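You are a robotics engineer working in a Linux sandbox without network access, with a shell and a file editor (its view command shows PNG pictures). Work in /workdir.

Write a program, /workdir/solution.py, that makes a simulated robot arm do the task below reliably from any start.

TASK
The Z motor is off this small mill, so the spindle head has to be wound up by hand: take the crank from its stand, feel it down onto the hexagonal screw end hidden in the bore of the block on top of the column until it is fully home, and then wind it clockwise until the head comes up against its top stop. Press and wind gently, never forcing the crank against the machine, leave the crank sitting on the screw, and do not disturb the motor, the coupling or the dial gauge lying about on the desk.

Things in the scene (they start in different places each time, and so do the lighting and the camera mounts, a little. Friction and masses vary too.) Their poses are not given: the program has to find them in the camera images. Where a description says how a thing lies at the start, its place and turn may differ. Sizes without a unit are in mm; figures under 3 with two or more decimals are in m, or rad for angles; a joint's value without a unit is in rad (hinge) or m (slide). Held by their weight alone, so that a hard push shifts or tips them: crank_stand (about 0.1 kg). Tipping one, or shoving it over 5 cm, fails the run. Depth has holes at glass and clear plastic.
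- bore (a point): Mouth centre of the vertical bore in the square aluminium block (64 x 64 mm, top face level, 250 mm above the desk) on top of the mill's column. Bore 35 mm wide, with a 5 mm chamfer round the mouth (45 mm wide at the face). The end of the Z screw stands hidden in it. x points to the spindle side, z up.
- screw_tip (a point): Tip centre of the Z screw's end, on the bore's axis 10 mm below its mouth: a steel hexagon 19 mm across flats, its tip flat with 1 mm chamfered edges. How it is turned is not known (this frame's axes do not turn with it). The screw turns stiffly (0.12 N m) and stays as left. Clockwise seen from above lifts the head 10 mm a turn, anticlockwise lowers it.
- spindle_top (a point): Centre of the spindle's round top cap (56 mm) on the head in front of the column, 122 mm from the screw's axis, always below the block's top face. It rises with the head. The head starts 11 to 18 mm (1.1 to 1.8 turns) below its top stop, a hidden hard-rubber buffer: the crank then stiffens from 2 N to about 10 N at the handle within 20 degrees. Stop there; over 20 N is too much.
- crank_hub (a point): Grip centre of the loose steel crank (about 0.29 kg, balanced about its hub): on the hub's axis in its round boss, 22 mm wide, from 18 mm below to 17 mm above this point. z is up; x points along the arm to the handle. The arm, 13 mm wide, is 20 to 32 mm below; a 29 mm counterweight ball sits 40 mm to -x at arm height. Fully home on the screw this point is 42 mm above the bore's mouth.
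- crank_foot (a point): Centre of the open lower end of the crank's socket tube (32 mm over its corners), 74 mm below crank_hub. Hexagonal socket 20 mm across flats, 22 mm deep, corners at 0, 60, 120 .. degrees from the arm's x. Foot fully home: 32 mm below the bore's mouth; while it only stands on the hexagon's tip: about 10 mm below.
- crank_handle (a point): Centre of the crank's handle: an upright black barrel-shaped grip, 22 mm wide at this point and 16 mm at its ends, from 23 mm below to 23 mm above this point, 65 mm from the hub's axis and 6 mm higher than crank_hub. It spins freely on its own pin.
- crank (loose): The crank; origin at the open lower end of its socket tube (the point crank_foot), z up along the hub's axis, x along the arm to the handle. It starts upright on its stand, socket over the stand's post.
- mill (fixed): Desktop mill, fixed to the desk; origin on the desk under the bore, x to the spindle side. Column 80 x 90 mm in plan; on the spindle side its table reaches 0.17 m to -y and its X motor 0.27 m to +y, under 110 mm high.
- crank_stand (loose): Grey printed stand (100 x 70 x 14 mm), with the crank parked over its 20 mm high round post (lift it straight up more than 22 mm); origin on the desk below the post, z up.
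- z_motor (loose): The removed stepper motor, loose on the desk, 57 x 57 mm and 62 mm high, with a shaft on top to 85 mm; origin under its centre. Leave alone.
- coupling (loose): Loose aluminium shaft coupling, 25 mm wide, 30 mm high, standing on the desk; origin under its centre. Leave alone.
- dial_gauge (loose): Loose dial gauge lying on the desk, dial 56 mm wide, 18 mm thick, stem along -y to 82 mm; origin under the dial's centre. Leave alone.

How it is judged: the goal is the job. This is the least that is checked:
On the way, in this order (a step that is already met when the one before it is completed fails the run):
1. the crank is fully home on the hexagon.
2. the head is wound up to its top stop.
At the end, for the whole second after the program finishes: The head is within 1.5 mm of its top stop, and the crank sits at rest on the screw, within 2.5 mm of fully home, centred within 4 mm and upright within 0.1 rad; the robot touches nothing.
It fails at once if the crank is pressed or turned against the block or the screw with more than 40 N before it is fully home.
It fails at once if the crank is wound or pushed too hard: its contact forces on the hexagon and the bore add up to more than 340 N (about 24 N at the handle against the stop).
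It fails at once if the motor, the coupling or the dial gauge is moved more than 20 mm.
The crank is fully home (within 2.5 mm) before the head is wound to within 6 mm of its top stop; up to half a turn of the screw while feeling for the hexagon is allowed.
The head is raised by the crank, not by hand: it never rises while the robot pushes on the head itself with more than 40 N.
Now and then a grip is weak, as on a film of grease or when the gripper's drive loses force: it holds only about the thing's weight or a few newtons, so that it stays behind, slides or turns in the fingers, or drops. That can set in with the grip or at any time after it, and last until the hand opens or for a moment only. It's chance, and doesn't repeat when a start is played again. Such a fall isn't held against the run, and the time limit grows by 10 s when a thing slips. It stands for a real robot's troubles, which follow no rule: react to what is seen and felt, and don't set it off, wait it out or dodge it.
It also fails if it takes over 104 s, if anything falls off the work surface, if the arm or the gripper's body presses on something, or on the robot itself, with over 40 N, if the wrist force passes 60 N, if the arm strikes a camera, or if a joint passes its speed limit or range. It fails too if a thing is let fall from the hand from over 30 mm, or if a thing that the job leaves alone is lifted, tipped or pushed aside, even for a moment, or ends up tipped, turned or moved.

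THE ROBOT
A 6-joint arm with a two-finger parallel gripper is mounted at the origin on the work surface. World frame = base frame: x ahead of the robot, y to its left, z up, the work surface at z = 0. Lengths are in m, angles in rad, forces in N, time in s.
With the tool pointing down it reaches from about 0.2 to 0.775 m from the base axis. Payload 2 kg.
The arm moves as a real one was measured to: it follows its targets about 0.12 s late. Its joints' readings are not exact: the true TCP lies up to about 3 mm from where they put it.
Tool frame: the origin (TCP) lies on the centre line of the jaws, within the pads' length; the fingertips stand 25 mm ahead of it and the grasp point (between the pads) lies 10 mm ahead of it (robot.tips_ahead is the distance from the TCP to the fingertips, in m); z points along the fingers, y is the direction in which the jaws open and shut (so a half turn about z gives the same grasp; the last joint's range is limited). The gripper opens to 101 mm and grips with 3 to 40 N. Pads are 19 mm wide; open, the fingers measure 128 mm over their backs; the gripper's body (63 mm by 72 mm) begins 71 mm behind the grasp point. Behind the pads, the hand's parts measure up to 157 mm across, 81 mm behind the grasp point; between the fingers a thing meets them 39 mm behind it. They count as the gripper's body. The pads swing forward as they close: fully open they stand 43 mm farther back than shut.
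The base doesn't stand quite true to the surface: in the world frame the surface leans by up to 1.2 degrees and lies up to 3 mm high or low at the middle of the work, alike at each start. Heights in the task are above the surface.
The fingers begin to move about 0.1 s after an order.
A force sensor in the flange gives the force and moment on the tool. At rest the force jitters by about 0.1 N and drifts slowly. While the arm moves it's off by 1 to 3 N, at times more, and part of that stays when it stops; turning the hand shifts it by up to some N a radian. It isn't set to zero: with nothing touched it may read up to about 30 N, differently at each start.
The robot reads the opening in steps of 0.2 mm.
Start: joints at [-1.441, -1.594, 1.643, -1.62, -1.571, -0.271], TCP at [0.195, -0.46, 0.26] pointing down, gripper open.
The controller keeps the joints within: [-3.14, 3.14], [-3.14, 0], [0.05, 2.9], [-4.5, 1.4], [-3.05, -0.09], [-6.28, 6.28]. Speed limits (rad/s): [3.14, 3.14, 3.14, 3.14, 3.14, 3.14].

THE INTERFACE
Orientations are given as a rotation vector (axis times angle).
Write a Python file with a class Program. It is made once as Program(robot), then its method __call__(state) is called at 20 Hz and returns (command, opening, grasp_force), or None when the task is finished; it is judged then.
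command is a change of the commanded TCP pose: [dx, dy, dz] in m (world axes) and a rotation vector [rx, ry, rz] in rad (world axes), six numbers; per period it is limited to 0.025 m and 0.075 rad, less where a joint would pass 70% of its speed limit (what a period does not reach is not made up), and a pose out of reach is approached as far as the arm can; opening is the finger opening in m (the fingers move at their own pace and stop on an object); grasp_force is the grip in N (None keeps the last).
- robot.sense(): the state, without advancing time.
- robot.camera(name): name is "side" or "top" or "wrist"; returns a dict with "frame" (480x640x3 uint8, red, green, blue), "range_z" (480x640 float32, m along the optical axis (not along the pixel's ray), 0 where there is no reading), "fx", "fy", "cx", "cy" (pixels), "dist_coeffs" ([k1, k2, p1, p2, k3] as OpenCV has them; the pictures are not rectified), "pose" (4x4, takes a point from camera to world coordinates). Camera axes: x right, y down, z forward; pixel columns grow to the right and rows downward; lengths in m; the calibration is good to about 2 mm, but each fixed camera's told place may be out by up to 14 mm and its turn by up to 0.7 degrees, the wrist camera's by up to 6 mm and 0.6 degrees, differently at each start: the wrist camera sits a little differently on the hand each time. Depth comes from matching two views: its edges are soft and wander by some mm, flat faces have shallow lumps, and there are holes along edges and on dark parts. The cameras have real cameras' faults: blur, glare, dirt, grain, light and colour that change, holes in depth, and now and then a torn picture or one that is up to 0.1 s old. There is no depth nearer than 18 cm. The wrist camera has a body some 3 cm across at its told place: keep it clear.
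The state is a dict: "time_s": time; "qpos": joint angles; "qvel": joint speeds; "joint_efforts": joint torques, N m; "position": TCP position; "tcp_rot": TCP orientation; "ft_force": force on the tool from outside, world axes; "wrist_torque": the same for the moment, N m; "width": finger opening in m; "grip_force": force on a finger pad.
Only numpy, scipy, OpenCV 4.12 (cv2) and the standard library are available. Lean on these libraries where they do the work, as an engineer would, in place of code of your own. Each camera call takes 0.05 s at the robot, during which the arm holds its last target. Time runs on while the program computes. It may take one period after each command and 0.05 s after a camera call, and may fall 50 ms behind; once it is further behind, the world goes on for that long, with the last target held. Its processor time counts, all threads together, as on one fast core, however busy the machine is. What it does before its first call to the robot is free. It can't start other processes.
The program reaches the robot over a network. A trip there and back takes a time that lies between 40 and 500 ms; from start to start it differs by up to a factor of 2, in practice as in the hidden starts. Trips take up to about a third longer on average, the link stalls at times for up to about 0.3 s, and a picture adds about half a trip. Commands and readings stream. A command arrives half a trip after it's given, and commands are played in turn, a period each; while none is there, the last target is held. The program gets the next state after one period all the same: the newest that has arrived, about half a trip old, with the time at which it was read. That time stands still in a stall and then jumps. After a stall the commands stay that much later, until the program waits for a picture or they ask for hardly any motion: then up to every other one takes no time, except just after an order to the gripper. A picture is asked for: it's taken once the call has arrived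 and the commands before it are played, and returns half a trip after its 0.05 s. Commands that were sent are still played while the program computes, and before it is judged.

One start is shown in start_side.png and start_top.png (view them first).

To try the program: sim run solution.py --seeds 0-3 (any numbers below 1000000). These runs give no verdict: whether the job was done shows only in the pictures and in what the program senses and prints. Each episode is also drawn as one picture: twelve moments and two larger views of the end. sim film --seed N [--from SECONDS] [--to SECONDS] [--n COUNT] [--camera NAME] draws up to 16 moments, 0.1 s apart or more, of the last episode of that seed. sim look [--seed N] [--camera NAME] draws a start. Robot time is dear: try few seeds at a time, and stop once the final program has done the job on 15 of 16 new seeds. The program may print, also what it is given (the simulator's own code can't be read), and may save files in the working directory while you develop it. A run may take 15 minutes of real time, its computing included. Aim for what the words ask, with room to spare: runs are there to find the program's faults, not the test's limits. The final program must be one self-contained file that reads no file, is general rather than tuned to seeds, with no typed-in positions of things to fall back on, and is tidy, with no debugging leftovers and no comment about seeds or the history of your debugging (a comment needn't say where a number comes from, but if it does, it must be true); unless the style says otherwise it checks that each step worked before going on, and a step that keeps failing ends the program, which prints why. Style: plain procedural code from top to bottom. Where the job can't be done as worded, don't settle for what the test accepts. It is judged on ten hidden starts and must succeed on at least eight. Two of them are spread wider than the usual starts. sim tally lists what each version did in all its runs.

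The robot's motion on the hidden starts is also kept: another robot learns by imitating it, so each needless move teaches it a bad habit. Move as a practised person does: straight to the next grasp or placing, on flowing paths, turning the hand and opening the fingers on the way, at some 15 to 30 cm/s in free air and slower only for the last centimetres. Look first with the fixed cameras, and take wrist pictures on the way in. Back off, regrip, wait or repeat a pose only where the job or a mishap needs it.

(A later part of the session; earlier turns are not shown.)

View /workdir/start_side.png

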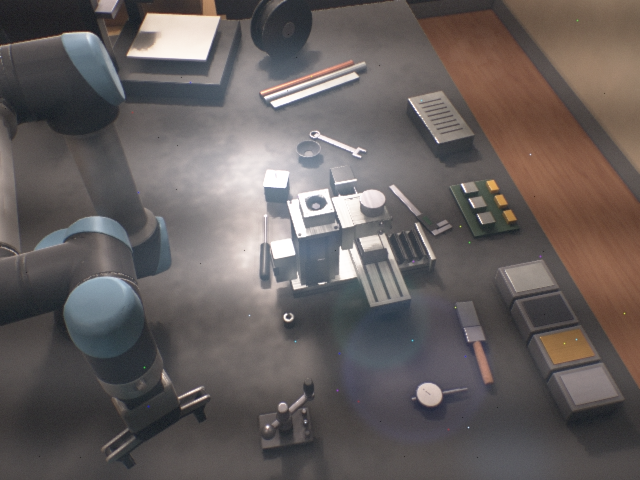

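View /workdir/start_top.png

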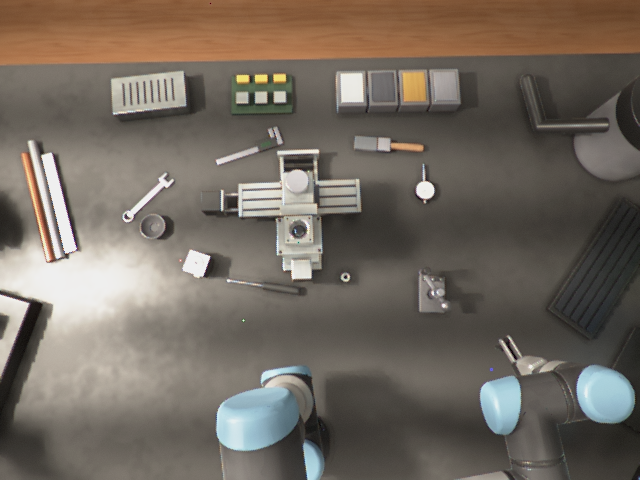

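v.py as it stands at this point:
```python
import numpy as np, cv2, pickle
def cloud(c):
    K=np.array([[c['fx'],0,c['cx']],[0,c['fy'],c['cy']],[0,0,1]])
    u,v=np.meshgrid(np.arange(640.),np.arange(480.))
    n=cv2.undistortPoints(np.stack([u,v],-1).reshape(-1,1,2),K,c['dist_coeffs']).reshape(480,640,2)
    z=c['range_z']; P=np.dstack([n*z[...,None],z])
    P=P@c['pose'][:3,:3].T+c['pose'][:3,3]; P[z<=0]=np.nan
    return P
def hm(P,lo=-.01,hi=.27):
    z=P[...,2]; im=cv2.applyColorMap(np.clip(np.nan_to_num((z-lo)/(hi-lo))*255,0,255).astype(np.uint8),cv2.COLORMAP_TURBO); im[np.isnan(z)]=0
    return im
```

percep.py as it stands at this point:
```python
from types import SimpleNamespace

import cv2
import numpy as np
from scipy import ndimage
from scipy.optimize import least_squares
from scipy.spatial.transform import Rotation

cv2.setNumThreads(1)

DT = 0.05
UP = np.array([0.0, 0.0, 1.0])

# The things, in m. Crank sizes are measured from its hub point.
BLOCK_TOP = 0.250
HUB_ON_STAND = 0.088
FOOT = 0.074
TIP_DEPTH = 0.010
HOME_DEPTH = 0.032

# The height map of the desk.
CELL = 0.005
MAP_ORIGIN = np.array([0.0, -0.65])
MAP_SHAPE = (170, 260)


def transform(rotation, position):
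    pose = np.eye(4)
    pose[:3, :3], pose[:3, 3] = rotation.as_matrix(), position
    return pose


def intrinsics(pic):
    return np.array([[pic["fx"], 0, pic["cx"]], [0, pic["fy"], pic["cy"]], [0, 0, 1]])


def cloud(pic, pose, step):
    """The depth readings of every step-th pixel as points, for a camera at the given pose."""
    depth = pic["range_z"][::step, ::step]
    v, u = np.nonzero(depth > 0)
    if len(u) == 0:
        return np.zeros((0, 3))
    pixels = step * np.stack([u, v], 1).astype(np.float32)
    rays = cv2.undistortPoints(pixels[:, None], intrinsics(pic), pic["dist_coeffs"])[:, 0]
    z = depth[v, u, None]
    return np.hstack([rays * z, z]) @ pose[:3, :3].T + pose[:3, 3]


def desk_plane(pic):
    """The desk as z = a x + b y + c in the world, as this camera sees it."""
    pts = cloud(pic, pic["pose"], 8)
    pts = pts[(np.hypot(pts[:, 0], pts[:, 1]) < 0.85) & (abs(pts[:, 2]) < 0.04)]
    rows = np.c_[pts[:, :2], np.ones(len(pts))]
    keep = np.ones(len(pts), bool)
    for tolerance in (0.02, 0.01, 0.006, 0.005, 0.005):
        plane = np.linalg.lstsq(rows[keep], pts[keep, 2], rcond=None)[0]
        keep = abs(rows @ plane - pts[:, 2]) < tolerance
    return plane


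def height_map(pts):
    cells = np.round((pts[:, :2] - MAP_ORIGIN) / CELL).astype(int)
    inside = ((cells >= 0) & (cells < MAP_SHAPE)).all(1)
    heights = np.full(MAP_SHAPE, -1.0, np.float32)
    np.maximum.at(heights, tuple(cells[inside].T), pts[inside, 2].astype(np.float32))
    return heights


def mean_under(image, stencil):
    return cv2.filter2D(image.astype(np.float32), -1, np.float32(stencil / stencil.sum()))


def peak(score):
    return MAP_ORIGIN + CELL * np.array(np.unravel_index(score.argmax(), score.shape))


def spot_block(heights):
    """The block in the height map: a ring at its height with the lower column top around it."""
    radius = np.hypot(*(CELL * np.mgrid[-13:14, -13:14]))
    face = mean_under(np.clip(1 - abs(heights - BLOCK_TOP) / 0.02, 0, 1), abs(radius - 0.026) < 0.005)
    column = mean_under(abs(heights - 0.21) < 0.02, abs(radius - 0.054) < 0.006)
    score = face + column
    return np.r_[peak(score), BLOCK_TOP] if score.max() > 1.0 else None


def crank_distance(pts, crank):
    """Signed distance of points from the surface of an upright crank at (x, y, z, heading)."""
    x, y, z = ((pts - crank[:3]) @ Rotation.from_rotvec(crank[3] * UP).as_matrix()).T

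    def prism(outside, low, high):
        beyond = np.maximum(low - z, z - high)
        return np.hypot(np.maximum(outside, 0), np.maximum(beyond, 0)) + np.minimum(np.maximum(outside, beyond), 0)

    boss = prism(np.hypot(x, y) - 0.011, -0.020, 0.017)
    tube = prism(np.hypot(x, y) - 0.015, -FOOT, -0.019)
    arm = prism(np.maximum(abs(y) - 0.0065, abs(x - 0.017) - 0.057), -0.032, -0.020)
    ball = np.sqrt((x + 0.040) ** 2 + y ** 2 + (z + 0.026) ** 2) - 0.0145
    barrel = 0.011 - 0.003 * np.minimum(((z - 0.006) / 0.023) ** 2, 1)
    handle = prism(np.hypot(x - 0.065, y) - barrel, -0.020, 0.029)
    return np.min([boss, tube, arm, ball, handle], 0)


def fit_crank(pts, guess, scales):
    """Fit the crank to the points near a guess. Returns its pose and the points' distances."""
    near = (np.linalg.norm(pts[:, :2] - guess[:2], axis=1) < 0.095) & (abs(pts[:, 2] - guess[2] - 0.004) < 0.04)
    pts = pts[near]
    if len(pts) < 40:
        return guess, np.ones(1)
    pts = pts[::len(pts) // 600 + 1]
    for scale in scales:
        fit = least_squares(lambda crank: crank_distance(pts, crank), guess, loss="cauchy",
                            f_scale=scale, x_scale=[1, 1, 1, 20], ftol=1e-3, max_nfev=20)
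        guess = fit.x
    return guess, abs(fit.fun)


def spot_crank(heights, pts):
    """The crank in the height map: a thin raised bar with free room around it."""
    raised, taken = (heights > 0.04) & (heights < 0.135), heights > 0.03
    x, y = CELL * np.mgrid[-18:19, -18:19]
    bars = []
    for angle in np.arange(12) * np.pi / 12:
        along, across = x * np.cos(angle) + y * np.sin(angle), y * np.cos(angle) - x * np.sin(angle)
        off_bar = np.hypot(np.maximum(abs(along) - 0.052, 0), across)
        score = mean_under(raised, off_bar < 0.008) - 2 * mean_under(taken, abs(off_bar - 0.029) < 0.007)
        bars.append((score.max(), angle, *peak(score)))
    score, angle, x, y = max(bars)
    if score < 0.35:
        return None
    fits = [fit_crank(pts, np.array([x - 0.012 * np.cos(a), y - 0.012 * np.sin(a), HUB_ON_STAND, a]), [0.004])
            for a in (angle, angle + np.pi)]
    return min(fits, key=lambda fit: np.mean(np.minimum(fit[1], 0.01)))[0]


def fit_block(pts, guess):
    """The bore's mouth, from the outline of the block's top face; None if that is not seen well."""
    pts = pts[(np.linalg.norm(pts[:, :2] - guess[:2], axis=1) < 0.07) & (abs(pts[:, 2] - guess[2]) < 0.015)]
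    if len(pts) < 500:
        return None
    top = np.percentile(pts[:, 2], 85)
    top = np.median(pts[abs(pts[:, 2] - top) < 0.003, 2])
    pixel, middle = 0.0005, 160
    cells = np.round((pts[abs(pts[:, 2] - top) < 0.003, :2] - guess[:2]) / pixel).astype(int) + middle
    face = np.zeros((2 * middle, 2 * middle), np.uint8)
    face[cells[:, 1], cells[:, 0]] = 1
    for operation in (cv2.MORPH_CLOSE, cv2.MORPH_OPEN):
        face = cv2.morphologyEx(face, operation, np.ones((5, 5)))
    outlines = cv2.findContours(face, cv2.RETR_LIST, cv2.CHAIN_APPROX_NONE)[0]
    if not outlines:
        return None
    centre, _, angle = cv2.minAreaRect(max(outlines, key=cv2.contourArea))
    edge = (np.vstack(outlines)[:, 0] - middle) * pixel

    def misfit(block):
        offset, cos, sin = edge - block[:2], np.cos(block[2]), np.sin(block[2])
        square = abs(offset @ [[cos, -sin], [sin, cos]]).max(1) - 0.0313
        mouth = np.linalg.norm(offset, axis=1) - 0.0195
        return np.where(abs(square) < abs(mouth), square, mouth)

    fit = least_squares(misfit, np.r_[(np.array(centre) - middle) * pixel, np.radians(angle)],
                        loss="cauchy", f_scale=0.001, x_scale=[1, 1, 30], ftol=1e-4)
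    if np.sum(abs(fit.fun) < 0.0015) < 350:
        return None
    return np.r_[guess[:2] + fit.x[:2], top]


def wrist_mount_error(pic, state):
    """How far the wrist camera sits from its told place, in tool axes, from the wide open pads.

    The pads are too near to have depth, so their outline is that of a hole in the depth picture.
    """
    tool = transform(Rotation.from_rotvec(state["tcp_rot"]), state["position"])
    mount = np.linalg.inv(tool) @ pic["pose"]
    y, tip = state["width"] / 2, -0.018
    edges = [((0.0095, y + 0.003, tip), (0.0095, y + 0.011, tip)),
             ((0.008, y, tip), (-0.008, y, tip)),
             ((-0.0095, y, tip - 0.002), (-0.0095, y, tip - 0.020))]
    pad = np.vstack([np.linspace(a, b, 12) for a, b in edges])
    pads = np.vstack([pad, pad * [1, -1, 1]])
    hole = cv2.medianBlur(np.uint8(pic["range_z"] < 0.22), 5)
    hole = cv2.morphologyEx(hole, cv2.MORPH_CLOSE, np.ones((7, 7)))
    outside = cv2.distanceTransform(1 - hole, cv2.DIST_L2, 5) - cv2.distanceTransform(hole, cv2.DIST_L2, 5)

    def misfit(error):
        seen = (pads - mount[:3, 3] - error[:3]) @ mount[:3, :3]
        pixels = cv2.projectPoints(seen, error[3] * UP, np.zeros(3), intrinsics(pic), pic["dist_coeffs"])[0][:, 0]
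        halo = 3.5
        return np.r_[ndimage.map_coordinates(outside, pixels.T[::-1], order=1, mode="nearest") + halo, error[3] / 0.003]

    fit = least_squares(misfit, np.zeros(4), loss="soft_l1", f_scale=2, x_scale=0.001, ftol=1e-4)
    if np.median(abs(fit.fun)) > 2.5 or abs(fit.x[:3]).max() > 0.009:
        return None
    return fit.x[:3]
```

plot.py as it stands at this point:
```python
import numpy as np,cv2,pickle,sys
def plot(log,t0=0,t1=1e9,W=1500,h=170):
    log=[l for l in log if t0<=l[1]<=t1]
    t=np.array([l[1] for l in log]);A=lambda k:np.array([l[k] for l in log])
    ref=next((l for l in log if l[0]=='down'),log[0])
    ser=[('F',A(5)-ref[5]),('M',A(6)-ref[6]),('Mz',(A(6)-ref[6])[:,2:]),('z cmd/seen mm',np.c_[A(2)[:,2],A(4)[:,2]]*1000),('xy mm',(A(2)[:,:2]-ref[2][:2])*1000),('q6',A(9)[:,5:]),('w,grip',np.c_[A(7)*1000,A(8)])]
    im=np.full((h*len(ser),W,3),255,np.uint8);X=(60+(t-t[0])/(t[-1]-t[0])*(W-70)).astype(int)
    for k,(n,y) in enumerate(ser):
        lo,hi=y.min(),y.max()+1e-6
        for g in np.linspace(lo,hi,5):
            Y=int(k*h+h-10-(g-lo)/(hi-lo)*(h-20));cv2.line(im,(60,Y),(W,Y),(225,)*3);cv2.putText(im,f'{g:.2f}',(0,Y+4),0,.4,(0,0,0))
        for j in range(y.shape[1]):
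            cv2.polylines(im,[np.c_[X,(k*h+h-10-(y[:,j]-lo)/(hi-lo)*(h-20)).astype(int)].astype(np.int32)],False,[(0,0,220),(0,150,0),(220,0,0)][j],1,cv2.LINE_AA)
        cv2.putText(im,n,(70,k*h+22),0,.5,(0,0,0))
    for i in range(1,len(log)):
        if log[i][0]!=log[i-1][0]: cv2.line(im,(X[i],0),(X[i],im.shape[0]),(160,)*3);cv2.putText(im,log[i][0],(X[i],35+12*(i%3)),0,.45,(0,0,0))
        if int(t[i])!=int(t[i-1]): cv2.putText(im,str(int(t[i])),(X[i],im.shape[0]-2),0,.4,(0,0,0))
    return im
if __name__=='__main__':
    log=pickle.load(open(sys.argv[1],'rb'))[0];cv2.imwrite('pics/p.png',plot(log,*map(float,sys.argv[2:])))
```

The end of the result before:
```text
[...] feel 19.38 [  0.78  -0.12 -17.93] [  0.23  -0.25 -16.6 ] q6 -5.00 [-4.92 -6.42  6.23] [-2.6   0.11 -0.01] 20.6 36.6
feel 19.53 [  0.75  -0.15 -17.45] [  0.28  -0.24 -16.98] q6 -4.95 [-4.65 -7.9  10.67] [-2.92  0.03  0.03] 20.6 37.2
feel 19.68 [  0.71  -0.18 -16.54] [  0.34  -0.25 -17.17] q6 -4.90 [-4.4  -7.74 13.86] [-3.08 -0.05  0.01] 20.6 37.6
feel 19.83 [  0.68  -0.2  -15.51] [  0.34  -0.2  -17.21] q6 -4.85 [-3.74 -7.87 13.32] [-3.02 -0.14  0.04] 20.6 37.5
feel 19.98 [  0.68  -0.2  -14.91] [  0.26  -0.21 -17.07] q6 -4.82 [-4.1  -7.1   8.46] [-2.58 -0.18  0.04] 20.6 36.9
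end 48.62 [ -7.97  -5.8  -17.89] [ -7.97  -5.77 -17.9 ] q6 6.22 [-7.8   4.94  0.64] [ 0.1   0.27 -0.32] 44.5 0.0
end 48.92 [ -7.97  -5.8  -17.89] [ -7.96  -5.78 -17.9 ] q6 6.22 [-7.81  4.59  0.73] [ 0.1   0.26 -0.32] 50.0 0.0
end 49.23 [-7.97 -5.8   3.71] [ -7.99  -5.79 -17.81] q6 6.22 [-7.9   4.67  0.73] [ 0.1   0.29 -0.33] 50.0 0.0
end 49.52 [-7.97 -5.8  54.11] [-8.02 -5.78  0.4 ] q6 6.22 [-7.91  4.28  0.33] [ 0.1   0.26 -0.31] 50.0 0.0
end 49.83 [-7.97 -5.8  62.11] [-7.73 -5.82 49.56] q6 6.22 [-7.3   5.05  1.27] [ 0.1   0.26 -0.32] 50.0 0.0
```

```bash
cd /workdir; python3 -c "
import pickle,numpy as np
from v import *
np.set_printoptions(suppress=True,linewidth=220,precision=3)
rows=[]
for f in (0,1):
  log,pics=pickle.load(open(f'data/x{f}.pkl','rb'))
  def T(l,v):
    y=l[9][0]-l[9][5];c,s=np.cos(y),np.sin(y);return np.array([c*v[0]+s*v[1],-s*v[0]+c*v[1],v[2]])
  L=[l for l in log if l[0]=='go' or (l[0]=='carry' and l[4][2]>.11)]
  y=np.array([l[9][0]-l[9][5] for l in L]);c=np.array([l[0]=='carry' for l in L]);Y=np.array([np.r_[T(l,l[5]),T(l,l[6])] for l in L])
  for n in (1,2,3):
    B=lambda y,c:np.c_[np.ones(len(y)),c,*[g(k*y) for k in range(1,n+1) for g in (np.cos,np.sin)]]
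    w=np.linalg.lstsq(B(y,c),Y,rcond=None)[0];l=log[-5];print(n,(B(y,c)@w-Y).std(0),'end',np.r_[T(l,l[5]),T(l,l[6])]-B(np.array([l[9][0]-l[9][5]]),[0])@w,w[1])
  rows.append(np.hstack([pics[1][1]['frame'][...,::-1],hm(cloud(pics[1][1]),.22,.36),hm(cloud(pics[2][1]),.22,.36)]))
cv2.imwrite('pics/m.png',np.vstack(rows))
"
```

View /workdir/pics/m.png

```text
1 [0.693 0.643 0.7   0.042 0.052 0.007] end [[ 0.595  0.604  1.111  0.006  0.026 -0.01 ]] [-0.205  0.228 -3.575  0.005  0.004  0.002]
2 [0.671 0.631 0.7   0.042 0.05  0.007] end [[ 0.566  0.736  1.165  0.003  0.029 -0.012]] [-0.197  0.195 -3.588  0.005  0.003  0.003]
3 [0.666 0.628 0.688 0.042 0.049 0.006] end [[ 0.754  0.852  1.458  0.005  0.007 -0.008]] [-0.203  0.198 -3.63   0.004  0.009  0.002]
1 [0.536 0.594 0.651 0.044 0.035 0.009] end [[-0.802  0.117  0.34   0.034 -0.014 -0.008]] [ 0.179  0.067 -2.304  0.019 -0.006  0.011]
2 [0.527 0.557 0.65  0.043 0.032 0.009] end [[-0.642  0.236  0.373  0.031 -0.028 -0.009]] [ 0.286  0.164 -2.278  0.017 -0.016  0.01 ]
3 [0.521 0.556 0.643 0.043 0.029 0.009] end [[-0.715  0.203  0.313  0.031 -0.016 -0.008]] [ 0.307  0.152 -2.238  0.015 -0.02   0.01 ]
```

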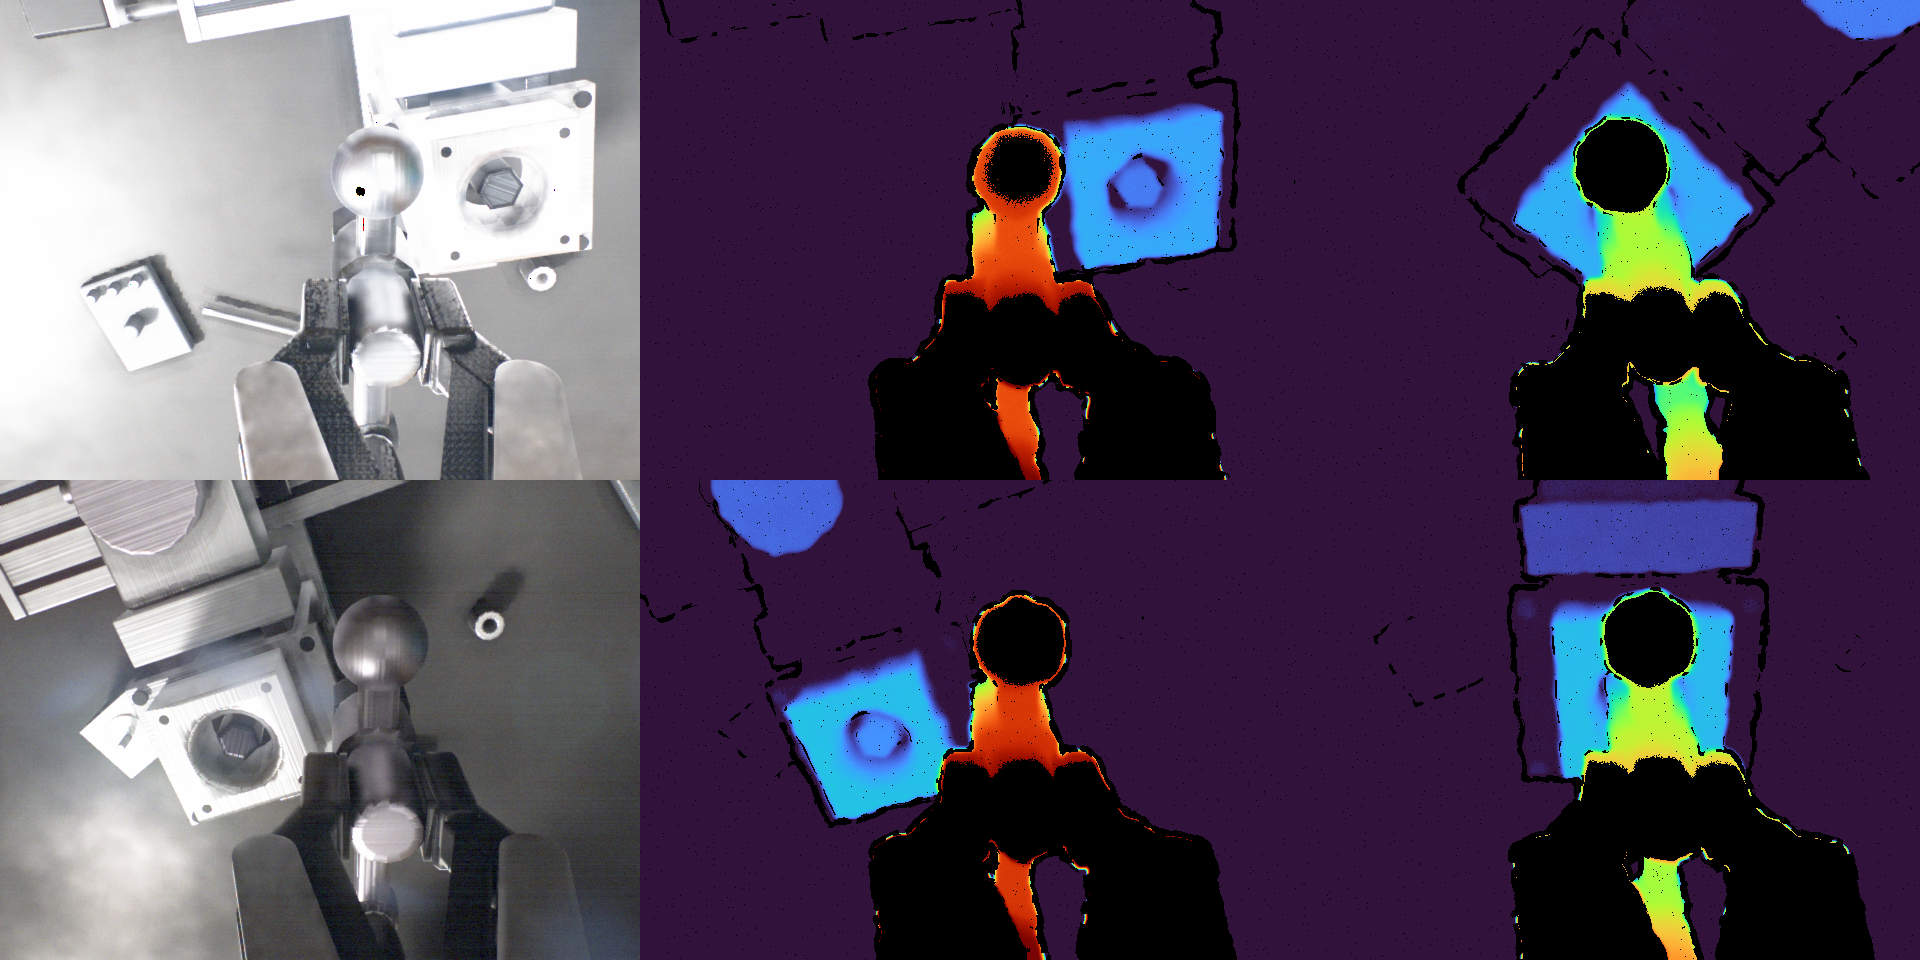

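```bash
cd /workdir; cat > head.py <<'E'
"""Put the crank on the mill's Z screw and wind the head up to its top stop.

The crank is held by its boss from start to end. The wrist turns back on the way to the crank
and to the bore, so that it has two turns in hand for winding. All poses are in the desk frame:
the world frame tilted to stand true to the desk.

Whatever moves the arm is a generator that yields one command per period.
"""
E
cat > motion.py <<'E'


# ---------------------------------------------------------------- the arm

def pointing_down(yaw):
    return Rotation.from_rotvec(yaw * UP) * Rotation.from_rotvec([np.pi, 0, 0])


def base_angle(pos):
    """The first joint's angle with the hand pointing down at pos. The last joint's is this less the yaw."""
    return np.arctan2(pos[1], pos[0]) - np.arcsin(WRIST_OFFSET / np.hypot(pos[0], pos[1]))


def read(arm, state):
    """Take in a state. In free air its loads are kept, to learn the sensor's offset from."""
    arm.state = state
    arm.seen = arm.level.apply(state["position"])
    arm.seen_yaw = state["qpos"][0] - state["qpos"][5]
    turn = Rotation.from_rotvec(arm.seen_yaw * UP)
    force, moment = (turn.inv() * arm.level).apply([state["ft_force"], state["wrist_torque"]])
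    load = np.r_[moment, force[2]]
    terms = np.array([1, np.cos(arm.seen_yaw), np.sin(arm.seen_yaw), holding(arm)])
    if arm.in_free_air:
        arm.free_loads.append(np.r_[terms, load])
    load -= terms @ arm.offset
    arm.side = turn.apply([-load[1], load[0], 0]) / SENSOR_TO_FOOT
    arm.twist, arm.push = load[2:]


def learn_offset(arm):
    """Fit the sensor's offset, which changes with the hand's yaw and with the crank's weight."""
    samples = np.array(arm.free_loads)
    arm.offset = np.linalg.lstsq(samples[:, :4], samples[:, 4:], rcond=None)[0]


def holding(arm):
    return arm.opening == 0 and 0.016 < arm.state["width"] < 0.025


def command(arm, pos, yaw):
    rot = pointing_down(yaw)
    change = arm.level.inv().apply([pos - arm.pos, (rot * arm.rot.inv()).as_rotvec()])
    arm.pos, arm.yaw, arm.rot = pos, yaw, rot
    return change.ravel(), arm.opening, GRIP


def hold(arm, seconds):
    for _ in range(round(seconds / DT)):
        yield command(arm, arm.pos, arm.yaw)


def glide(arm, legs, go_on=lambda: True):
    """Move through legs of (position, yaw, speed) with rounded corners; brake once go_on() is false."""
    poses, times = [np.r_[arm.pos, arm.yaw]], [0.0]
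    for pos, yaw, speed in legs:
        last = poses[-1]
        turn = yaw - last[3]
        wrist_turn = base_angle(pos) - base_angle(last) - turn
        times.append(times[-1] + max(np.linalg.norm(pos - last[:3]) / speed, abs(turn) / TURN_RATE,
                                     abs(wrist_turn) / WRIST_RATE, 1e-3))
        poses.append(np.r_[pos, yaw])
    clock = DT * np.arange(-4, times[-1] / DT + 5)
    path = np.transpose([np.interp(clock, times, column) for column in np.transpose(poses)])
    for _ in range(2):
        path = ndimage.uniform_filter1d(path, 5, axis=0, mode="nearest")
    for last, pose in zip(path, path[1:]):
        yield command(arm, pose[:3], pose[3])
        if not go_on():
            for share in (0.8, 0.6, 0.4, 0.2):
                change = share * (pose - last)
                yield command(arm, arm.pos + change[:3], arm.yaw + change[3])
            return False
    return True


def route(start, start_yaw, goal, goal_yaw, scene, radius, height):
    """Legs from start to goal that keep to a height wherever the mill's column is within a radius."""
    line = np.linspace(start, goal, 41)
    blocked = (scene.column.query(line[:, :2])[0] < radius) & (line[:, 2] < height)
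    corners = [np.r_[point[:2], height] for point in line[blocked][[0, -1]]] if blocked.any() else []
    points = np.array([start, *corners, goal])
    run = np.cumsum(np.linalg.norm(np.diff(points, axis=0), axis=1) + 1e-6)
    return [(point, start_yaw + (goal_yaw - start_yaw) * part / run[-1], TRAVEL_SPEED)
            for point, part in zip(points[1:], run)]


def comply(arm, speed, press, turn_rate, swing=np.zeros(3)):
    """One period of sinking at a speed, or pressing once blocked, while turning and giving way sideways.

    The target never gets far ahead of the last reading, so a slow link cannot build up force.
    """
    sink = np.interp(arm.push, [1.5, 3.5, press, press + 20], [speed, min(speed, 0.00025 * (press - 3.5)), 0, -0.005])
    sink = min(sink * DT, max(0, arm.pos[2] - arm.seen[2] + 0.0012 + 0.2 * speed))
    turn = max(turn_rate * DT, min(0, arm.seen_yaw - arm.yaw - 0.1 - 0.35 * abs(turn_rate)))
    give = GIVE * DT * np.sign(arm.side) * np.clip(abs(arm.side) - 0.3, 0, 10)
    return command(arm, arm.pos + give + turn * np.cross(UP, swing) - sink * UP, arm.yaw + turn)


def wrist_cloud(arm, settle=0.2):
    yield from hold(arm, settle)
    pic = arm.robot.camera("wrist")
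    pose = transform(arm.level, [0, 0, 0]) @ pic["pose"]
    pose[:3, 3] += arm.rot.apply(arm.mount_error)
    return cloud(pic, pose, 2)


# ---------------------------------------------------------------- the job

def give_up(reason):
    raise RuntimeError(reason)


def desk_cloud(arm, pic):
    """A fixed camera's points, with heights taken from the desk as that camera sees it."""
    pts = cloud(pic, pic["pose"], 1)
    plane = desk_plane(pic)
    return np.c_[arm.level.apply(pts)[:, :2], pts[:, 2] - pts[:, :2] @ plane[:2] - plane[2]]


def survey(arm):
    """From the start pose: the desk's lean, the wrist camera's mount, the block and the crank."""
    for _ in range(4):
        top, side, wrist = (arm.robot.camera(name) for name in ("top", "side", "wrist"))
        slope = np.mean([desk_plane(pic)[:2] for pic in (top, side, wrist)], 0)
        arm.level = Rotation.align_vectors([UP], [np.r_[-slope, 1]])[0]
        arm.mount_error = wrist_mount_error(wrist, arm.state)
        pts = desk_cloud(arm, top)
        heights = height_map(pts)
        bore, crank = spot_block(heights), spot_crank(heights, pts)
        if all(found is not None for found in (arm.mount_error, bore, crank)):
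            read(arm, arm.state)
            arm.pos, arm.yaw = arm.seen, arm.seen_yaw
            arm.rot = arm.level * Rotation.from_rotvec(arm.state["tcp_rot"])
            tall = pts[(pts[:, 2] > 0.12) & (np.linalg.norm(pts[:, :2] - bore[:2], axis=1) < 0.17)]
            return SimpleNamespace(bore=bore, crank=crank, column=KDTree(tall[::4, :2]), wound=0.0)
    give_up("the block, the crank or the fingertips cannot be made out in the pictures")


def in_bore(scene):
    return np.linalg.norm(scene.crank[:2] - scene.bore[:2]) < 0.02 and scene.crank[2] > scene.bore[2]


def is_home(scene):
    return in_bore(scene) and scene.crank[2] - FOOT < scene.bore[2] - HOME_DEPTH + 0.0025


def grasp_yaw(scene):
    """The jaws go across the crank's arm, the camera over the ball unless the column is in its way."""
    hub, yaw = scene.crank[:3], scene.crank[3] + np.pi
    camera = hub[:2] + 0.096 * np.array([np.cos(yaw), np.sin(yaw)])
    if not in_bore(scene) and scene.column.query(camera)[0] < 0.03:
        yaw += np.pi
    limit = base_angle(hub) + WRIST_LIMIT - 0.1 * (not in_bore(scene))
    return limit - (limit - yaw) % (2 * np.pi)


def see_crank(arm, scene):
    """Measure the crank below the hand. Returns whether it stands there upright."""
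    for settle in (0.2, 0.05):
        pts = yield from wrist_cloud(arm, settle)
        for turn in np.radians([0, 60, -60, 120, -120, 180]):
            crank, misfit = fit_crank(pts, scene.crank + [0, 0, 0, turn], [0.006, 0.0015])
            if np.mean(misfit < 0.002) > 0.75 and len(misfit) > 250:
                scene.crank = crank
                return True
    return False


def go_to_crank(arm, scene):
    arm.opening = OPEN
    above, yaw = scene.crank[:3] + VIEW_HEIGHT * UP, grasp_yaw(scene)
    arm.in_free_air = True
    yield from glide(arm, route(arm.pos, arm.yaw, above, yaw, scene, 0.11, BLOCK_TOP + 0.065))
    arm.in_free_air = False


def close_hand(arm):
    arm.opening = 0
    for _ in range(30):
        yield from hold(arm, DT)
        if holding(arm) and arm.state["grip_force"] > 2:
            yield from hold(arm, 0.1)
            break
    return holding(arm)


def open_hand(arm, opening):
    arm.opening = opening
    for _ in range(30):
        yield from hold(arm, DT)
        if arm.state["width"] > 0.028:
            break


def renew_grip(arm):
    """Open a little and close again, with the crank standing in the bore."""
    print("The crank turns in the fingers: gripping again.")
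    yield from open_hand(arm, 0.034)
    yield from hold(arm, 0.1)
    return (yield from close_hand(arm))


def grasp(arm, scene):
    """Come down on the boss and close on it."""
    hub, yaw = scene.crank[:3], grasp_yaw(scene)
    if abs(yaw - arm.yaw) > 0.5 and not in_bore(scene):
        yaw = arm.yaw + (yaw - arm.yaw + np.pi / 2) % np.pi - np.pi / 2
    yield from glide(arm, [(hub + 0.06 * UP, yaw, 0.2), (hub + GRASP_AHEAD * UP, yaw, 0.12)])
    arm.crank_turn = scene.crank[3] - yaw
    return (yield from close_hand(arm))


def see_held_crank(arm, scene, pts):
    """Measure the crank in the hand, which shows how far it has slid or turned in the fingers."""
    local = arm.rot.inv().apply(pts - arm.pos)
    fingers = (abs(local[:, 0]) < 0.015) & (abs(local[:, 1]) > 0.010) & (local[:, 2] < 0.028)
    fits = [fit_crank(pts[~fingers], np.r_[arm.pos - (GRASP_AHEAD + slide) * UP, arm.yaw + arm.crank_turn],
                      [0.004, 0.0015]) for slide in (0.0, 0.015)]
    crank, misfit = max(fits, key=lambda fit: np.mean(fit[1] < 0.002))
    if np.mean(misfit < 0.002) < 0.6:
        return False
    scene.crank, arm.crank_turn = crank, crank[3] - arm.yaw
    return True


def carry(arm, scene):
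    """Lift the crank off its post and bring it beside the block, where the camera sees past it."""
    across = np.cross(UP, scene.bore)
    across *= np.sign(across @ (arm.pos - scene.bore)) / np.linalg.norm(across)
    view = np.r_[(scene.bore + 0.072 * across)[:2], CARRY_HEIGHT]
    yaw = base_angle(view) + WRIST_LIMIT
    if not (yield from glide(arm, [(arm.pos + 0.045 * UP, arm.yaw, 0.15)]
                             + route(arm.pos + 0.045 * UP, arm.yaw, view, yaw, scene, 0.13, CARRY_HEIGHT),
                             lambda: watch_carry(arm, scene))):
        return False
    arm.in_free_air = False
    learn_offset(arm)
    return True


def watch_carry(arm, scene):
    arm.in_free_air = holding(arm) and arm.seen[2] > scene.crank[2] + GRASP_AHEAD + 0.03
    return holding(arm)


def aim(arm, scene):
    """Measure the bore and bring the crank's foot just over its mouth."""
    for settle in (0.2, 0.05, 0.05):
        pts = yield from wrist_cloud(arm, settle)
        bore = fit_block(pts, scene.bore)
        if not holding(arm):
            return False
        if bore is not None and see_held_crank(arm, scene, pts):
            break
    else:
        give_up("the block or the crank in the hand cannot be made out in the wrist pictures")
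    scene.bore = bore
    yaw = base_angle(bore) + WRIST_LIMIT
    from_hub = Rotation.from_rotvec((yaw - arm.yaw) * UP).apply(arm.pos - scene.crank[:3])
    over = bore + FOOT * UP + from_hub
    arm.hang = from_hub[2] + FOOT
    return (yield from glide(arm, [(over + 0.022 * UP, yaw, 0.16), (over + 0.003 * UP, yaw, 0.05)],
                             lambda: holding(arm)))


def feel_home(arm, scene):
    """Press lightly and turn until the socket drops over the hexagon, then slide it down untwisted."""
    depths, pushes = [], []
    tip, engaged, since, felt_from = None, False, 0, arm.yaw
    for tick in range(round(14 / DT)):
        depth = scene.bore[2] + arm.hang - arm.seen[2]
        depths.append(depth)
        pushes.append(arm.push)
        if not holding(arm):
            return False
        if tick == 8 and depth < 0.002:
            arm.offset[0, 3] += np.clip(np.mean(pushes[-3:]), -2, 2)
        if depth > HOME_DEPTH - 0.0025 and arm.push > 6 and depth - depths[-5:][0] < 0.0004:
            return True
        if tip is None and depth > TIP_DEPTH - 0.003 and arm.push > 2.5:
            tip = min(depth, TIP_DEPTH + 0.001)
        stuck = tick - since > 24 and depth - depths[-24] < 0.0005
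        if tip is not None and not engaged and tick - since > 8 and (depth > tip + 0.002 or arm.twist > 0.1):
            engaged, since = True, tick
        elif engaged and stuck:
            engaged, since = False, tick
        elif (tip is None and stuck) or felt_from - arm.yaw > 1.5:
            return False
        turn_rate = 0.0
        if engaged:
            turn_rate = 2.0 * np.sign(arm.twist) * np.clip(abs(arm.twist) - 0.025, 0, 0.12)
        elif tip is not None:
            turn_rate = -FEEL_RATE
        contact_near = min(abs(depth - TIP_DEPTH + 0.0015), abs(depth - HOME_DEPTH + 0.0015)) < 0.003
        yield comply(arm, 0.004 if contact_near else 0.010, 12 if engaged else 7, turn_rate)
    return False


def seat(arm, scene):
    """Get the crank fully home, and see that it is."""
    for _ in range(3):
        felt = yield from feel_home(arm, scene)
        pts = yield from wrist_cloud(arm, 0.05)
        if not holding(arm) or not see_held_crank(arm, scene, pts):
            return False
        if felt and is_home(scene):
            return True
        arm.hang = arm.pos[2] - scene.crank[2] + FOOT
        if scene.crank[2] - FOOT > scene.bore[2] - TIP_DEPTH + 0.003:
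            give_up("the crank does not go into the bore")
        if not (yield from renew_grip(arm)):
            return False
    give_up("the crank does not go home on the hexagon")


def wind(arm, scene):
    """Turn clockwise until the crank stiffens. Returns False when the wrist has to start afresh."""
    swing, rate, twists = np.zeros(3), 0.0, []
    while holding(arm):
        room = arm.yaw - base_angle(arm.pos) + WRIST_LIMIT
        twists.append(arm.twist)
        if np.mean(twists[-2:]) > STOP_TWIST or room < 0.01:
            yield from hold(arm, 0.4)
            if arm.twist > STOP_TWIST - 0.05:
                return True
            if room < 0.01:
                break
            rate, twists = 0.0, []
        if len(twists) > 20 and max(twists[-8:]) < SLIP_TWIST:
            if not (yield from renew_grip(arm)):
                break
            rate, twists = 0.0, []
        cruise = np.interp(scene.wound, [5.0, 6.0], [TURN_RATE, WIND_RATE])
        rate = min(rate + 0.15, cruise, room / (3 * DT))
        last_yaw = arm.yaw
        yield comply(arm, 0.001, 5, -rate, swing)
        swing = Rotation.from_rotvec((arm.yaw - last_yaw) * UP).apply(swing + 0.5 * GIVE * DT * arm.side)
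        scene.wound += last_yaw - arm.yaw
    return False


def let_go(arm, scene):
    """Open the hand and rise clear of the crank."""
    scene.crank = np.r_[arm.pos - (arm.hang - FOOT) * UP, arm.yaw + arm.crank_turn]
    yield from open_hand(arm, OPEN)
    yield from glide(arm, [(scene.crank[:3] + VIEW_HEIGHT * UP, arm.yaw, 0.2)])


def do_job(arm):
    scene = survey(arm)
    yield from go_to_crank(arm, scene)
    at_top = False
    for _ in range(7):
        if not (yield from see_crank(arm, scene)):
            give_up("the crank is not where it should be")
        if at_top and is_home(scene):
            print(f"The head is at its top stop after {scene.wound / (2 * np.pi):.2f} turns.")
            return
        if not (yield from grasp(arm, scene)):
            yield from go_to_crank(arm, scene)
            continue
        if not in_bore(scene) and not ((yield from carry(arm, scene)) and (yield from aim(arm, scene))):
            print("The crank has slipped out of the hand.")
            yield from go_to_crank(arm, scene)
            continue
        if is_home(scene) or (yield from seat(arm, scene)):
            at_top = yield from wind(arm, scene)
        yield from let_go(arm, scene)
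    give_up("too many tries")


class Program:
    def __init__(self, robot):
        self.arm = SimpleNamespace(robot=robot, level=Rotation.identity(), opening=OPEN, in_free_air=False,
                                   free_loads=[], offset=np.zeros((4, 4)), hang=GRASP_AHEAD + FOOT)
        self.commands = do_job(self.arm)

    def __call__(self, state):
        read(self.arm, state)
        try:
            return next(self.commands, None)
        except RuntimeError as reason:
            print(f"Stopped: {reason}.")
            return None
E
python3 - <<'E'
p=open('percep.py').read()
p=p.replace("from scipy.spatial.transform","from scipy.spatial import KDTree\nfrom scipy.spatial.transform")
p=p.replace("""# The height map of the desk.""","""# The robot.
WRIST_OFFSET = 0.1333    # of the wrist from the arm's plane
WRIST_LIMIT = 6.17       # how far the last joint is turned either way
GRASP_AHEAD = 0.010      # of the grasp point from the TCP
SENSOR_TO_FOOT = 0.30    # lever from the force sensor to the held crank's foot
OPEN = 0.050
GRIP = 40.0

# Moving.
VIEW_HEIGHT = 0.092      # of the TCP over the hub, for a wrist picture
CARRY_HEIGHT = 0.368     # of the TCP, with the crank's foot clear of the block
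TRAVEL_SPEED = 0.28
TURN_RATE = 1.42
WRIST_RATE = 1.9
FEEL_RATE = 0.4
WIND_RATE = 0.85         # once the stop may be near
GIVE = 0.0005            # sideways speed per newton of side load

# Twist about the hub's axis, in N m. The screw runs at 0.12.
SLIP_TWIST = 0.07
STOP_TWIST = 0.30

# The height map of the desk.""")
p=p.replace("\n\ndef transform","\n\n# ---------------------------------------------------------------- seeing\n\ndef transform",1)
open('solution.py','w').write(open('head.py').read()+p+open('motion.py').read())
E
cat > devtail.py <<'E'

import pickle as _pk, os as _os
_P=Program
def _wrap(name):
    f=globals()[name]
    def g(*a,**k):
        r=f(*a,**k)
        if name=='fit_crank':
            if _V[0]: print('   fit',np.round(r[0],4),len(r[1]),round(float(np.mean(r[1]<.002)),2))
        else: print('  ',name,None if r is None else np.round(r,4))
        return r
    globals()[name]=g
_V=[True]
for _n in ('fit_crank','fit_block','wrist_mount_error','spot_block'): _wrap(_n)
class _R:
    def __init__(s,r,pics): s.r=r;s.pics=pics
    def camera(s,n):
        c=s.r.camera(n);s.pics.append((n,c,s.r.sense()));return c
class Program(_P):
    def __init__(s,robot):
        s.pics=[];s.log=[];super().__init__(_R(robot,s.pics));s.last=None
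    def __call__(s,st):
        try: c=super().__call__(st)
        except Exception:
            import traceback;print(traceback.format_exc());c=None
        a=s.arm;g=s.commands;names=[]
        while g is not None and getattr(g,'gi_frame',None): names.append(g.gi_code.co_name);g=g.gi_yieldfrom
        tag='/'.join(n for n in names[1:] if n not in('hold','glide','wrist_cloud'))
        if tag!=s.last: print('%.2f %s'%(st['time_s'],tag));s.last=tag
        if hasattr(a,'pos'): s.log.append((tag,st['time_s'],a.pos.copy(),a.yaw,a.seen,np.r_[a.side[:2],a.push],a.twist,st['width'],st['grip_force'],st['qpos']))
        if c is None:
            import hashlib
            i=hashlib.md5(s.pics[0][1]['pose'].tobytes()).hexdigest()[:5]
            _pk.dump((s.log,s.pics),open(f'data/r_{i}.pkl','wb'))
            W=[l for l in s.log if l[0].startswith('wind')];S=[l for l in s.log if 'feel' in l[0]]
            if W and S: print('SUM',i,'seat push %.1f side %.1f | wind twist med %.2f max %.2f side %.1f push %.1f q6 %.2f'%(max(l[5][2] for l in S),max(np.hypot(*l[5][:2]) for l in S),np.median([l[6] for l in W]),max(l[6] for l in W),max(np.hypot(*l[5][:2]) for l in W),max(l[5][2] for l in W),W[-1][9][5]))
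            else: print('SUM',i)
        return c
E
cat > plot.py <<'E'
import numpy as np,cv2,pickle,sys
def plot(log,t0=None,t1=1e9,W=950,h=140):
    ref=next((l for l in log if 'feel' in l[0]),log[0])
    if t0 is None: t0=ref[1]
    log=[l for l in log if t0<=l[1]<=t1 and (t1<1e8 or l[0] not in('let_go','see_crank',''))]
    t=np.array([l[1] for l in log]);A=lambda k:np.array([l[k] for l in log])
    ser=[('F',A(5)),('twist',A(6)[:,None]),('z cmd/seen mm',np.c_[A(2)[:,2],A(4)[:,2]]*1000),('xy mm',(A(2)[:,:2]-ref[2][:2])*1000),('yaw rate',np.clip(np.gradient(A(3))[:,None]/.05,-2,2)),('w,grip',np.c_[A(7)*1000,A(8)])]
    im=np.full((h*len(ser),W,3),255,np.uint8);X=(60+(t-t[0])/(t[-1]-t[0])*(W-70)).astype(int)
    for k,(n,y) in enumerate(ser):
        lo,hi=y.min(),y.max()+1e-6
        for g in np.linspace(lo,hi,5):
            Y=int(k*h+h-10-(g-lo)/(hi-lo)*(h-20));cv2.line(im,(60,Y),(W,Y),(225,)*3);cv2.putText(im,f'{g:.2f}',(0,Y+4),0,.4,(0,0,0))
        for j in range(y.shape[1]):
            cv2.polylines(im,[np.c_[X,(k*h+h-10-(y[:,j]-lo)/(hi-lo)*(h-20)).astype(int)].astype(np.int32)],False,[(0,0,220),(0,150,0),(220,0,0)][j],1,cv2.LINE_AA)
        cv2.putText(im,n,(70,k*h+22),0,.5,(0,0,0))
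    for i in range(1,len(log)):
        if log[i][0]!=log[i-1][0]: cv2.line(im,(X[i],0),(X[i],im.shape[0]),(160,)*3);cv2.putText(im,log[i][0],(X[i],35+12*(i%3)),0,.45,(0,0,0))
        if int(t[i])!=int(t[i-1]): cv2.putText(im,str(int(t[i])),(X[i],im.shape[0]-2),0,.4,(0,0,0))
    return im
if __name__=='__main__':
    ims=[plot(pickle.load(open(f'data/r_{i}.pkl','rb'))[0],*map(float,sys.argv[2:])) for i in sys.argv[1].split(',')]
    if len(ims)%2: ims.append(ims[0]*0+255)
    cv2.imwrite('pics/p.png',np.vstack([np.hstack(ims[i:i+2]) for i in range(0,len(ims),2)]))
E
cat > dev.sh <<'E'
cat solution.py devtail.py > dev.py; sim run dev.py --seeds $1
E
sh dev.sh 6,0
```

```text
seed 6: ran (35.45 s, 0.74 s of it while the program computed)
  peaks (forces smoothed over 0.04 s; joint_speed as a share of its limit): {'wrist_N': 16.73, 'joint_speed': 0.45}
  printed:
       wrist_mount_error [-0.0009 -0.0024  0.0045]
       spot_block [0.5   0.075 0.25 ]
       fit [ 0.501  -0.2865  0.0911  2.3849] 279 0.23
       fit [ 0.4739 -0.2642  0.0845  5.5748] 279 0.51
    0.00 go_to_crank
    4.26 see_crank
       fit [ 0.474  -0.252   0.086   5.5009] 531 0.92
    4.47 grasp
    5.78 grasp/close_hand
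    6.38 carry
    9.63 aim
       fit_block [0.4984 0.0809 0.2485]
       fit [5.1120e-01 4.1000e-03 3.5720e-01 9.0512e+00] 516 0.91
       fit [5.1110e-01 4.0000e-03 3.5730e-01 9.0487e+00] 559 0.91
    11.43 seat/feel_home
    20.82 seat
       fit [0.4975 0.0802 0.2892 8.351 ] 588 0.89
       fit [0.4975 0.0799 0.2892 8.3568] 545 0.42
    20.88 wind
    32.20 let_go/open_hand
    32.60 let_go
    33.45 see_crank
       fit [ 0.4964  0.0795  0.2897 -2.3065] 520 0.93
    The head is at its top stop after 1.75 turns.
    33.65 
    SUM 990f6 seat push 9.4 side 4.3 | wind twist med 0.17 max 0.60 side 6.4 push 18.8 q6 5.64
seed 0: ran (29.05 s, 1.05 s of it while the program computed)
  peaks (forces smoothed over 0.04 s; joint_speed as a share of its limit): {'wrist_N': 10.15, 'joint_speed': 0.56}
  printed:
       wrist_mount_error [ 0.0026 -0.0022  0.0018]
       spot_block [ 0.585 -0.065  0.25 ]
       fit [0.4819 0.2579 0.0838 0.8631] 290 0.54
       fit [0.4855 0.2612 0.0931 3.9669] 290 0.4
    0.00 go_to_crank
    5.68 see_crank
       fit [0.4686 0.2515 0.0871 0.861 ] 524 0.93
    5.89 grasp
    7.14 grasp/close_hand
    7.73 carry
    9.89 aim
       fit_block [ 0.5728 -0.0625  0.2504]
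       fit [0.5932 0.0068 0.3572 2.8196] 510 0.93
       fit [0.5932 0.0067 0.3573 2.8175] 550 0.91
    11.62 seat/feel_home
    16.71 seat
       fit [ 0.5729 -0.0627  0.293   2.3875] 558 0.91
       fit [ 0.5736 -0.0633  0.3048  2.3858] 563 0.32
    16.77 wind
    25.86 let_go/open_hand
    26.22 let_go
    26.92 see_crank
       fit [ 0.5732 -0.0642  0.2935 -6.6391] 529 0.92
    The head is at its top stop after 1.47 turns.
    27.26 
    SUM 0abcf seat push 7.3 side 1.3 | wind twist med 0.17 max 0.62 side 3.7 push 13.6 q6 3.36
seed 0 drawn, picture: /workdir/pics/film_20_0.png
seed 6 drawn, picture: /workdir/pics/film_20_6.png
2 run
```

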